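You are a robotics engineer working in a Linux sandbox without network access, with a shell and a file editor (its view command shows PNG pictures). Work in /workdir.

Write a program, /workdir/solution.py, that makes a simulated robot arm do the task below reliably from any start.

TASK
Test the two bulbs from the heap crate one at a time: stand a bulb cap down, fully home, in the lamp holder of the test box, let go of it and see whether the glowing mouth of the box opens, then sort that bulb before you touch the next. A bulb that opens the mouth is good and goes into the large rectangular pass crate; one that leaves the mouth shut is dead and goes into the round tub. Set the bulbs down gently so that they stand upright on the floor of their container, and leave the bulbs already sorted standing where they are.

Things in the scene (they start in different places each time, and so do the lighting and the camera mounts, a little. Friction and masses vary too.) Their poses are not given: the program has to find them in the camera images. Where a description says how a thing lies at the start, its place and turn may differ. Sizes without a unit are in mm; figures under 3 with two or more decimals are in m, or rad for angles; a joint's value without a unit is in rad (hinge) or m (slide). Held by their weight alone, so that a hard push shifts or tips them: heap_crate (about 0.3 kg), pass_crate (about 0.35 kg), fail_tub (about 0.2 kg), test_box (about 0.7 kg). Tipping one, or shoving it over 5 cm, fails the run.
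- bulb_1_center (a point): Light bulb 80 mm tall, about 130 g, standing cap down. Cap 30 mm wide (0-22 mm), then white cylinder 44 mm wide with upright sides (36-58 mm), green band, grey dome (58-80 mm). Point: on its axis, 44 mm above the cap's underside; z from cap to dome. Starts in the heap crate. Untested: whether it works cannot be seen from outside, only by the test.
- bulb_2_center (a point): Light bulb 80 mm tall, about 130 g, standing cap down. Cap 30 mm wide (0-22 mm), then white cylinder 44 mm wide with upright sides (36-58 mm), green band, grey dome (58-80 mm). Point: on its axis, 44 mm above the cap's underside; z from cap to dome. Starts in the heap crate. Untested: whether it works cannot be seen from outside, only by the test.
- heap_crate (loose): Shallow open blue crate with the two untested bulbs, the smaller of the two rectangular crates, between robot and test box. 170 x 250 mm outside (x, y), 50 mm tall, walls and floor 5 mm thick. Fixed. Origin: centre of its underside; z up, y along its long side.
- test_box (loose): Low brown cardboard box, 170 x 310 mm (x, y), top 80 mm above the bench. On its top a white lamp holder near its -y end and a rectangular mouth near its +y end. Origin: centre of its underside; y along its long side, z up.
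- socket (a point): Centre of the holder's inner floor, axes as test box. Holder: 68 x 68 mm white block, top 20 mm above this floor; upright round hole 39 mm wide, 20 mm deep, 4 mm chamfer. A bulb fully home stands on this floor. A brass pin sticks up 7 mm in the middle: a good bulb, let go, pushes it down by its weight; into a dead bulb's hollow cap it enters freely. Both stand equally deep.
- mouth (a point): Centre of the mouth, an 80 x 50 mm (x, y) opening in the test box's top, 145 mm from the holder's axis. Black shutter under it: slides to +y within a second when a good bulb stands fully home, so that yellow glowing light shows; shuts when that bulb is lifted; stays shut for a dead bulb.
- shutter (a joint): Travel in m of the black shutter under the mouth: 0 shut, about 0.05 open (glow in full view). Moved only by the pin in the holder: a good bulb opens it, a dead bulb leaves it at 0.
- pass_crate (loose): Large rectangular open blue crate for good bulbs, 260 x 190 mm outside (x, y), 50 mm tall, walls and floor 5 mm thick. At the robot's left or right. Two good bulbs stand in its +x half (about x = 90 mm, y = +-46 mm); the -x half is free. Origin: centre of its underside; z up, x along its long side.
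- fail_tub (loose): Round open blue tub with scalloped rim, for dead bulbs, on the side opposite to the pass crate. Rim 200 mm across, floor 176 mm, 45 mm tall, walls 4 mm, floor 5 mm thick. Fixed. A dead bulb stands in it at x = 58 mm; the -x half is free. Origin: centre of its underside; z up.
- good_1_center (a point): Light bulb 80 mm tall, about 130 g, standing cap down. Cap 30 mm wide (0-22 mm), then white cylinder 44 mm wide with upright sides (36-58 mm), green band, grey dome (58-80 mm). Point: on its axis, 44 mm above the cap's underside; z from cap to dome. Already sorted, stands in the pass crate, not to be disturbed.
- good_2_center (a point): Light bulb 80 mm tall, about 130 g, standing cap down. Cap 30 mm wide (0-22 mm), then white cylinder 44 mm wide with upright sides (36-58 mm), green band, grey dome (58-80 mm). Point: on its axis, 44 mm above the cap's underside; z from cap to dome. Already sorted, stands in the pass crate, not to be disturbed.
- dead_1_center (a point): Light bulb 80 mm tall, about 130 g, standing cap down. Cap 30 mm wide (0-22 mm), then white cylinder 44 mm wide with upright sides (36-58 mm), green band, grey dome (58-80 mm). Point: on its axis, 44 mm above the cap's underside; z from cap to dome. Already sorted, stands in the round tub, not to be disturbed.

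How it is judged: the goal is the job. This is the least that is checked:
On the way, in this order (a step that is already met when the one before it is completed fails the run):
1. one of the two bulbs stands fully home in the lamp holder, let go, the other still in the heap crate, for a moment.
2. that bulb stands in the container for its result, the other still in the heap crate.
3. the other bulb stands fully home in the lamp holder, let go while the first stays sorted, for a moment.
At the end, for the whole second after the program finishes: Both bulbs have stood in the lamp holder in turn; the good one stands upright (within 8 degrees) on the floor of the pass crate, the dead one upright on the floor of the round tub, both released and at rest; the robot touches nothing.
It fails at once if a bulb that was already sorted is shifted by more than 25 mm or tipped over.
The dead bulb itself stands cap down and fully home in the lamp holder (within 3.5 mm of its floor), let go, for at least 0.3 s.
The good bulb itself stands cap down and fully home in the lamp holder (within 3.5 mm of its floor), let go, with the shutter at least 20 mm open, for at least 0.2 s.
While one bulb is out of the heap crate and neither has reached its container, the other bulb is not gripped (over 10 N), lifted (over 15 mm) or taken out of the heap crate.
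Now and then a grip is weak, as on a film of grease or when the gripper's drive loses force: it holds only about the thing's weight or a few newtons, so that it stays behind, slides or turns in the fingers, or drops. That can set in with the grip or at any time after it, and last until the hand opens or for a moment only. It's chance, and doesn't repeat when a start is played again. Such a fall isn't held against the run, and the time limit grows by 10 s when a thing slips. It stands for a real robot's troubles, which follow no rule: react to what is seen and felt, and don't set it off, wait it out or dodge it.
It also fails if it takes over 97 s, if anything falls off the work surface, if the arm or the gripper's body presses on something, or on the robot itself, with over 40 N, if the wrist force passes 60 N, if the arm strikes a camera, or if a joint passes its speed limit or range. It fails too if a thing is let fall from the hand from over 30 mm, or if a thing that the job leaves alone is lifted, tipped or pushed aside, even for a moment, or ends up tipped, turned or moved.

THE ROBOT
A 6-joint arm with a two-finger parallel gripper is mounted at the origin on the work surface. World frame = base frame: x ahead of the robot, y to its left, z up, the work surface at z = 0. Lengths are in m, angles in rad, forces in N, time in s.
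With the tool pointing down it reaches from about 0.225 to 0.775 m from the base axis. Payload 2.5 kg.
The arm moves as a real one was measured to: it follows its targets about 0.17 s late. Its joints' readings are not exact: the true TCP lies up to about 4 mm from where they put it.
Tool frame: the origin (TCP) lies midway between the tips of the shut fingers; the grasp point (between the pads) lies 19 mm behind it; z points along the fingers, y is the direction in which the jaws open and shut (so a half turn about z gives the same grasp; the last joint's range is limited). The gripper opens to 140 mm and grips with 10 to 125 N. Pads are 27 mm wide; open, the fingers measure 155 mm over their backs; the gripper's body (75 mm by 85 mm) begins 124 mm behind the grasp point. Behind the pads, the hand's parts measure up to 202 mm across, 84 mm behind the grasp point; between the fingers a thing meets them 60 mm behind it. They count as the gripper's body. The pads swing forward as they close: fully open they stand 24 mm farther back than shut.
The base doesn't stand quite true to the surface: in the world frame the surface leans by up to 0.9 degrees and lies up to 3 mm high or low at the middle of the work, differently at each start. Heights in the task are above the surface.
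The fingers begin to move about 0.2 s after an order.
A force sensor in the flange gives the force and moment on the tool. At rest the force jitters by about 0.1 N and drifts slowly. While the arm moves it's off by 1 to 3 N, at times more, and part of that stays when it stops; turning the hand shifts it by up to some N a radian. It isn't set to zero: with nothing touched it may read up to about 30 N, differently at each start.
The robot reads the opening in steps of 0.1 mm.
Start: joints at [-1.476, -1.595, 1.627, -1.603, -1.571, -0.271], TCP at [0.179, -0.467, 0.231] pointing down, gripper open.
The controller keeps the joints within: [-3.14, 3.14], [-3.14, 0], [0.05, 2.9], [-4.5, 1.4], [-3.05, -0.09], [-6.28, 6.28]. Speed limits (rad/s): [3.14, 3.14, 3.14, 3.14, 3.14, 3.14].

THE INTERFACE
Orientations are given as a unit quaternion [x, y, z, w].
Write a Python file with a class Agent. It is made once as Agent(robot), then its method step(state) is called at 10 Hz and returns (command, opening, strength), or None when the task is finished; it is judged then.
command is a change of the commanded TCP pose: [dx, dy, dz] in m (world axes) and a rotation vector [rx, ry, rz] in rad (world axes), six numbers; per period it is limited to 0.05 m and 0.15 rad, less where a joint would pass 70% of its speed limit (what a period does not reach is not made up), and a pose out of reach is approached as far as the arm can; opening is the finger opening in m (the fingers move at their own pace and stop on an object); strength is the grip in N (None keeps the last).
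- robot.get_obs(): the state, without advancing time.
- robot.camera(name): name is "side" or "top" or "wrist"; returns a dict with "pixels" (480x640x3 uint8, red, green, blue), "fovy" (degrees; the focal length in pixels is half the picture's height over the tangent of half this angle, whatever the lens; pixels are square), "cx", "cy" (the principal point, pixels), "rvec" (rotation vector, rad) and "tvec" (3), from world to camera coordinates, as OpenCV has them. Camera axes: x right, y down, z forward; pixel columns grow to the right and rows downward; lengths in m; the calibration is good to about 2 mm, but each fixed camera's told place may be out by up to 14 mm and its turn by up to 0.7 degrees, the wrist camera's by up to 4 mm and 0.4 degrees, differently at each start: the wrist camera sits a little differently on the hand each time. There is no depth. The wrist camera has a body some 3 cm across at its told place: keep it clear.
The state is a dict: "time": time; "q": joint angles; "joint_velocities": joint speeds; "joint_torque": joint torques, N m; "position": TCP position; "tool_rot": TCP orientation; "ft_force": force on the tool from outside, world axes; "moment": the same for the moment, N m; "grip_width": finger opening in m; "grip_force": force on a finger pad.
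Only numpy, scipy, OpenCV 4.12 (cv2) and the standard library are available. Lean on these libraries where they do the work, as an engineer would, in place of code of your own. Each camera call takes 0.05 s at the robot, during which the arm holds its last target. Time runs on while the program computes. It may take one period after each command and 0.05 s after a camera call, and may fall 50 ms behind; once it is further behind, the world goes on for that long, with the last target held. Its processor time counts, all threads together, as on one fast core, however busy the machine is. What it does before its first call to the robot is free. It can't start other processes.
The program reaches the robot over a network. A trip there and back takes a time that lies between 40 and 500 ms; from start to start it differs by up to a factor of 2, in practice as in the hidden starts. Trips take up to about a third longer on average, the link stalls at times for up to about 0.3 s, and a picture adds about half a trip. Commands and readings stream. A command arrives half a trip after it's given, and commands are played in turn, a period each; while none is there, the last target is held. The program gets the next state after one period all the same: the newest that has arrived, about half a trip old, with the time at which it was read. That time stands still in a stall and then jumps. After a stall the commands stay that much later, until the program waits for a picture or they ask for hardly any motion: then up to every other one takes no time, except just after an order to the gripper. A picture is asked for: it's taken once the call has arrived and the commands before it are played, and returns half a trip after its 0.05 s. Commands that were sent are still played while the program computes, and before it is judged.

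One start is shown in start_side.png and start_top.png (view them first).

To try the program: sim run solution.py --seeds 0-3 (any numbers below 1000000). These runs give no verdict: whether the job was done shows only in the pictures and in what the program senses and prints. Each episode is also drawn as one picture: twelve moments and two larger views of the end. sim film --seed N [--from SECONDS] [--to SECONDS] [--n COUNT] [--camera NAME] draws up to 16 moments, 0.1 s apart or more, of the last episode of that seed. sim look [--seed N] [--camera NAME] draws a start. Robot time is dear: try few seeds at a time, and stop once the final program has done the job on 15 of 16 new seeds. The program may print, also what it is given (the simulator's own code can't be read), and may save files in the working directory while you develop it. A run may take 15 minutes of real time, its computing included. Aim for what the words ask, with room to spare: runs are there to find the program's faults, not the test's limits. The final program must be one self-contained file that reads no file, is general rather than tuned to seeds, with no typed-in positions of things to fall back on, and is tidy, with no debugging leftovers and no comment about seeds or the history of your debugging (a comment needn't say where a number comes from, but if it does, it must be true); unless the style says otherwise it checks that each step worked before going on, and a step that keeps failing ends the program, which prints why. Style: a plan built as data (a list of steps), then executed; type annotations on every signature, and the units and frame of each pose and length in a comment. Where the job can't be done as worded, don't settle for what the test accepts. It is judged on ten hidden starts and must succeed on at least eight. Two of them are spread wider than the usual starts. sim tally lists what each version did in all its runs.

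```bash
cd /workdir; ls -la; sim --help; sim run --help; sim look --help; sim film --help; nproc; python3 -c "import sys;print(sys.version)"
```

View /workdir/start_side.png

View /workdir/start_top.png

```text
total 868
drwxr-xr-x  3 agent agent   4096 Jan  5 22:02 .
drwxr-xr-x 23 root  root    4096 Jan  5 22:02 ..
drwxr-xr-x  2 agent agent   4096 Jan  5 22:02 pics
-rw-r--r--  1 agent agent 452039 Jan  1  1970 start_side.png
-rw-r--r--  1 agent agent 417925 Jan  1  1970 start_top.png
usage: sim [-h] {run,look,film,tally} ...

positional arguments:
  {run,look,film,tally}

options:
  -h, --help            show this help message and exit
usage: sim run [-h] [--seeds SEEDS] [--film] program

positional arguments:
  program

options:
  -h, --help     show this help message and exit
  --seeds SEEDS
  --film
usage: sim look [-h] [--seed SEED] [--camera CAMERA]

options:
  -h, --help       show this help message and exit
  --seed SEED
  --camera CAMERA
usage: sim film [-h] [--seed SEED] [--from START] [--to STOP] [--n N]
                [--camera CAMERA]

options:
  -h, --help       show this help message and exit
  --seed SEED
  --from START
  --to STOP
  --n N
  --camera CAMERA
4
3.13.15 (main, Aug  5 2026, 12:25:43) [GCC 15.3.0]
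```

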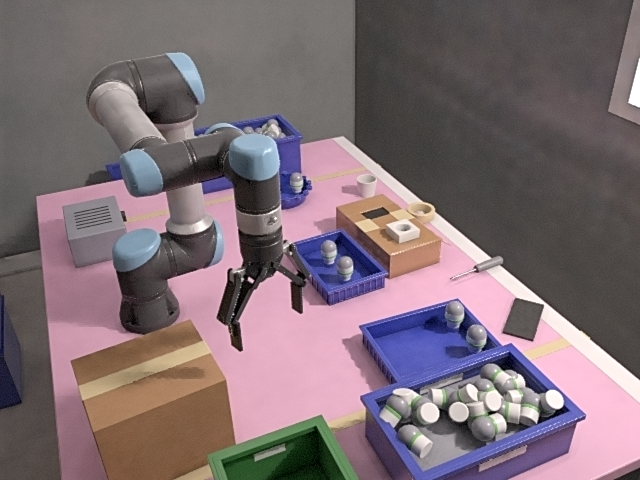

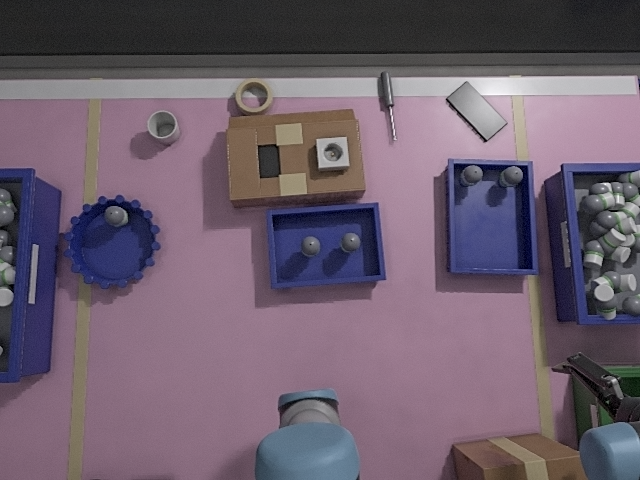

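```bash
cd /workdir; for s in 1 2 3 4 5 6 7 8; do sim look --seed $s --camera top; done; sim look --seed 1 --camera wrist; ls pics; sim tally; python3 -c "import cv2,scipy,numpy;print(cv2.__version__,scipy.__version__,numpy.__version__)"
```

```text
picture: /workdir/pics/look_1.png
picture: /workdir/pics/look_2.png
picture: /workdir/pics/look_3.png
picture: /workdir/pics/look_4.png
picture: /workdir/pics/look_5.png
picture: /workdir/pics/look_6.png
picture: /workdir/pics/look_7.png
picture: /workdir/pics/look_8.png
picture: /workdir/pics/look_9.png
look_1.png
look_2.png
look_3.png
look_4.png
look_5.png
look_6.png
look_7.png
look_8.png
look_9.png
no runs yet
4.12.0 1.16.1 2.3.5
```

```bash
cd /workdir; python3 -c "
import cv2,numpy as np
I=[cv2.imread(f'pics/look_{i}.png') for i in range(1,10)]
print(I[0].shape)
cv2.imwrite('m.png',np.vstack([np.hstack(I[i:i+3]) for i in (0,3,6)]))"
```

View /workdir/m.png

```text
(480, 640, 3)
```

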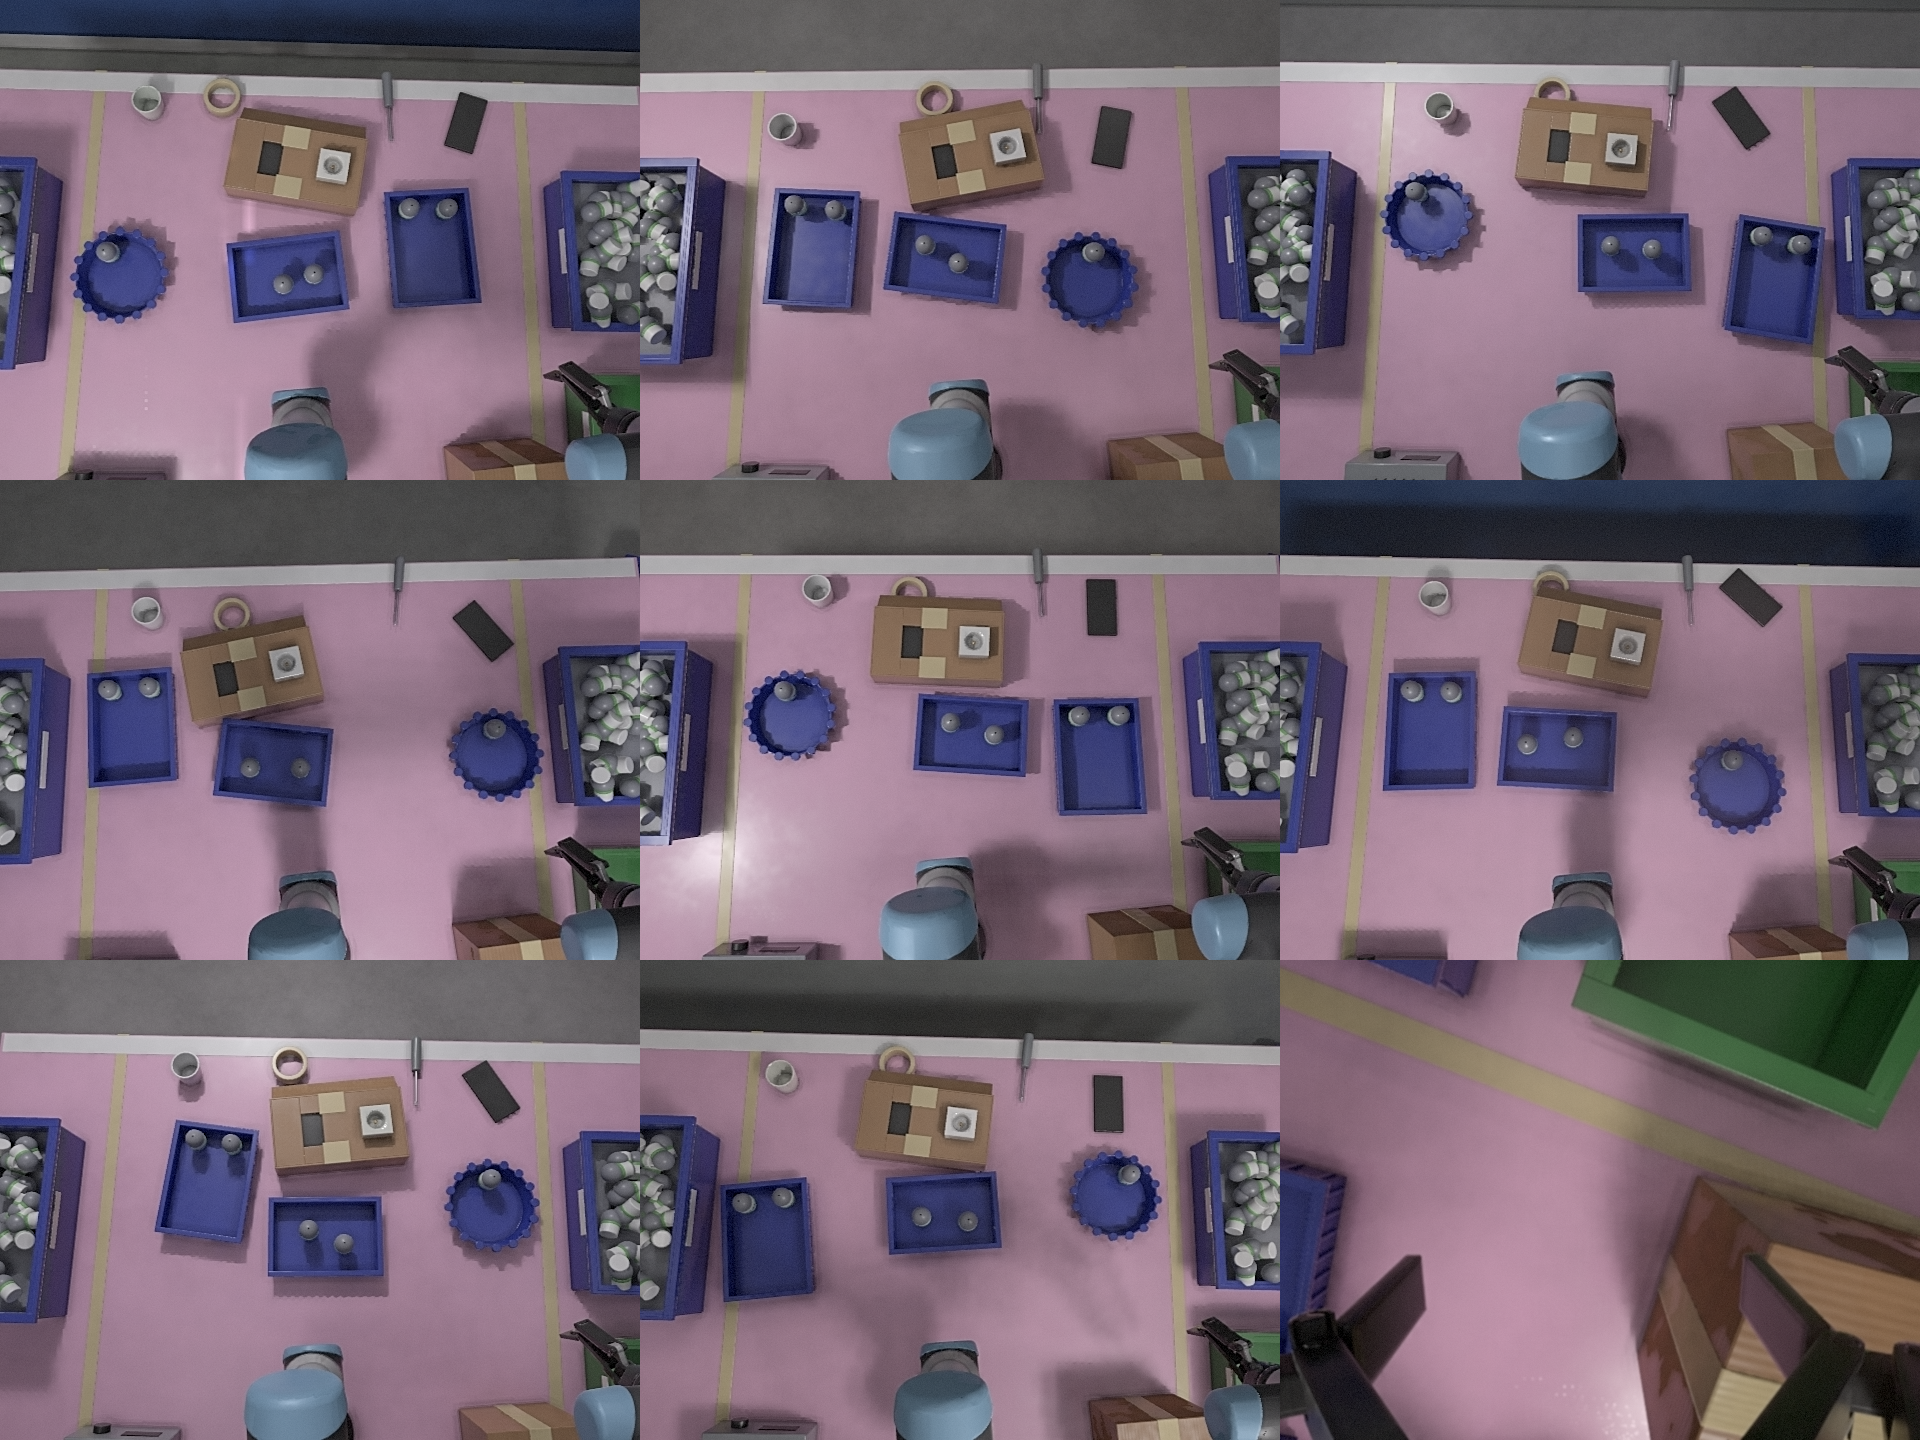

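```bash
cd /workdir; mkdir -p d; cat > probe0.py <<'E'
import numpy as np, pickle, time
from scipy.spatial.transform import Rotation as R
np.set_printoptions(precision=4,suppress=True)
class Agent:
    def __init__(s,robot): s.r=robot
    def step(s,st):
        print(st)
        out={'st':st}
        for n in ('top','side','wrist'):
            c=s.r.camera(n); out[n]=c
            Rc=R.from_rotvec(np.ravel(c['rvec'])).as_matrix(); p=-Rc.T@np.ravel(c['tvec'])
            print(n,{k:v for k,v in c.items() if k!='pixels'},p,Rc.T, s.r.get_obs()['time'])
        Rt=R.from_quat(st['tool_rot']).as_matrix()
        print(Rt,Rt.T@(p-st['position']),Rt.T@Rc.T)
        pickle.dump(out,open('d/p0.pkl','wb'))
E
sim run probe0.py --seeds 1
```

```text
seed 1: ran (1.9 s)
  peaks (forces smoothed over 0.04 s; joint_speed as a share of its limit): {'wrist_N': 0.03, 'joint_speed': 0.0}
  printed:
    {'time': 0.0, 'q': array([-1.4763, -1.5945,  1.6272, -1.6035, -1.5708, -0.2713]), 'joint_velocities': array([-0.0007, -0.0002, -0.0009,  0.0005,  0.0006,  0.0008]), 'joint_torque': array([  0.3268, -22.7001, -23.6801,  -2.6752,   0.0522,   0.0373]), 'position': array([ 0.1789, -0.4669,  0.2312]), 'tool_rot': array([ 0.8239, -0.5667, -0.    ,  0.    ]), 'ft_force': array([ 0.6745, -5.7859, -2.4319]), 'moment': array([0.023 , 0.0077, 0.0086]), 'grip_force': 0.0, 'grip_width': 0.14003000000000002}
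    top {'fovy': 50.28960692748443, 'cx': 313.18361189386457, 'cy': 238.64453991196072, 'rvec': array([ 2.1681, -2.1327,  0.1887]), 'tvec': array([-0.0009,  0.5142,  1.1413])} [0.3323 0.0304 1.2065] [[ 0.0148 -0.988   0.154 ]
     [-0.9997 -0.0179 -0.0193]
     [ 0.0219 -0.1536 -0.9879]] 0.15
    side {'fovy': 42.419713748887986, 'cx': 321.549006864537, 'cy': 240.48480301206854, 'rvec': array([ 2.1109, -0.4509,  0.2167]), 'tvec': array([-0.4543,  0.1883,  1.6139])} [-0.0619 -1.3328  1.0326] [[ 0.9169 -0.2336  0.3237]
     [-0.3987 -0.4959  0.7714]
     [-0.0197 -0.8364 -0.5478]] 0.3333
    wrist {'fovy': 52.7212981775752, 'cx': 310.61972758041395, 'cy': 246.68750371803577, 'rvec': array([-0.5579,  3.0206,  0.3845]), 'tvec': array([-0.0008,  0.4513,  0.5877])} [ 0.2079 -0.5459  0.4559] [[-0.934  -0.3458 -0.0896]
     [-0.3572  0.9042  0.234 ]
     [ 0.0001  0.2506 -0.9681]] 0.55
    [[ 0.3577 -0.9338 -0.    ]
     [-0.9338 -0.3577 -0.    ]
     [ 0.      0.     -1.    ]] [ 0.0841  0.0011 -0.2247] [[-0.0005 -0.9681 -0.2506]
     [ 1.     -0.0005 -0.0001]
     [-0.0001 -0.2506  0.9681]]
1 run
```

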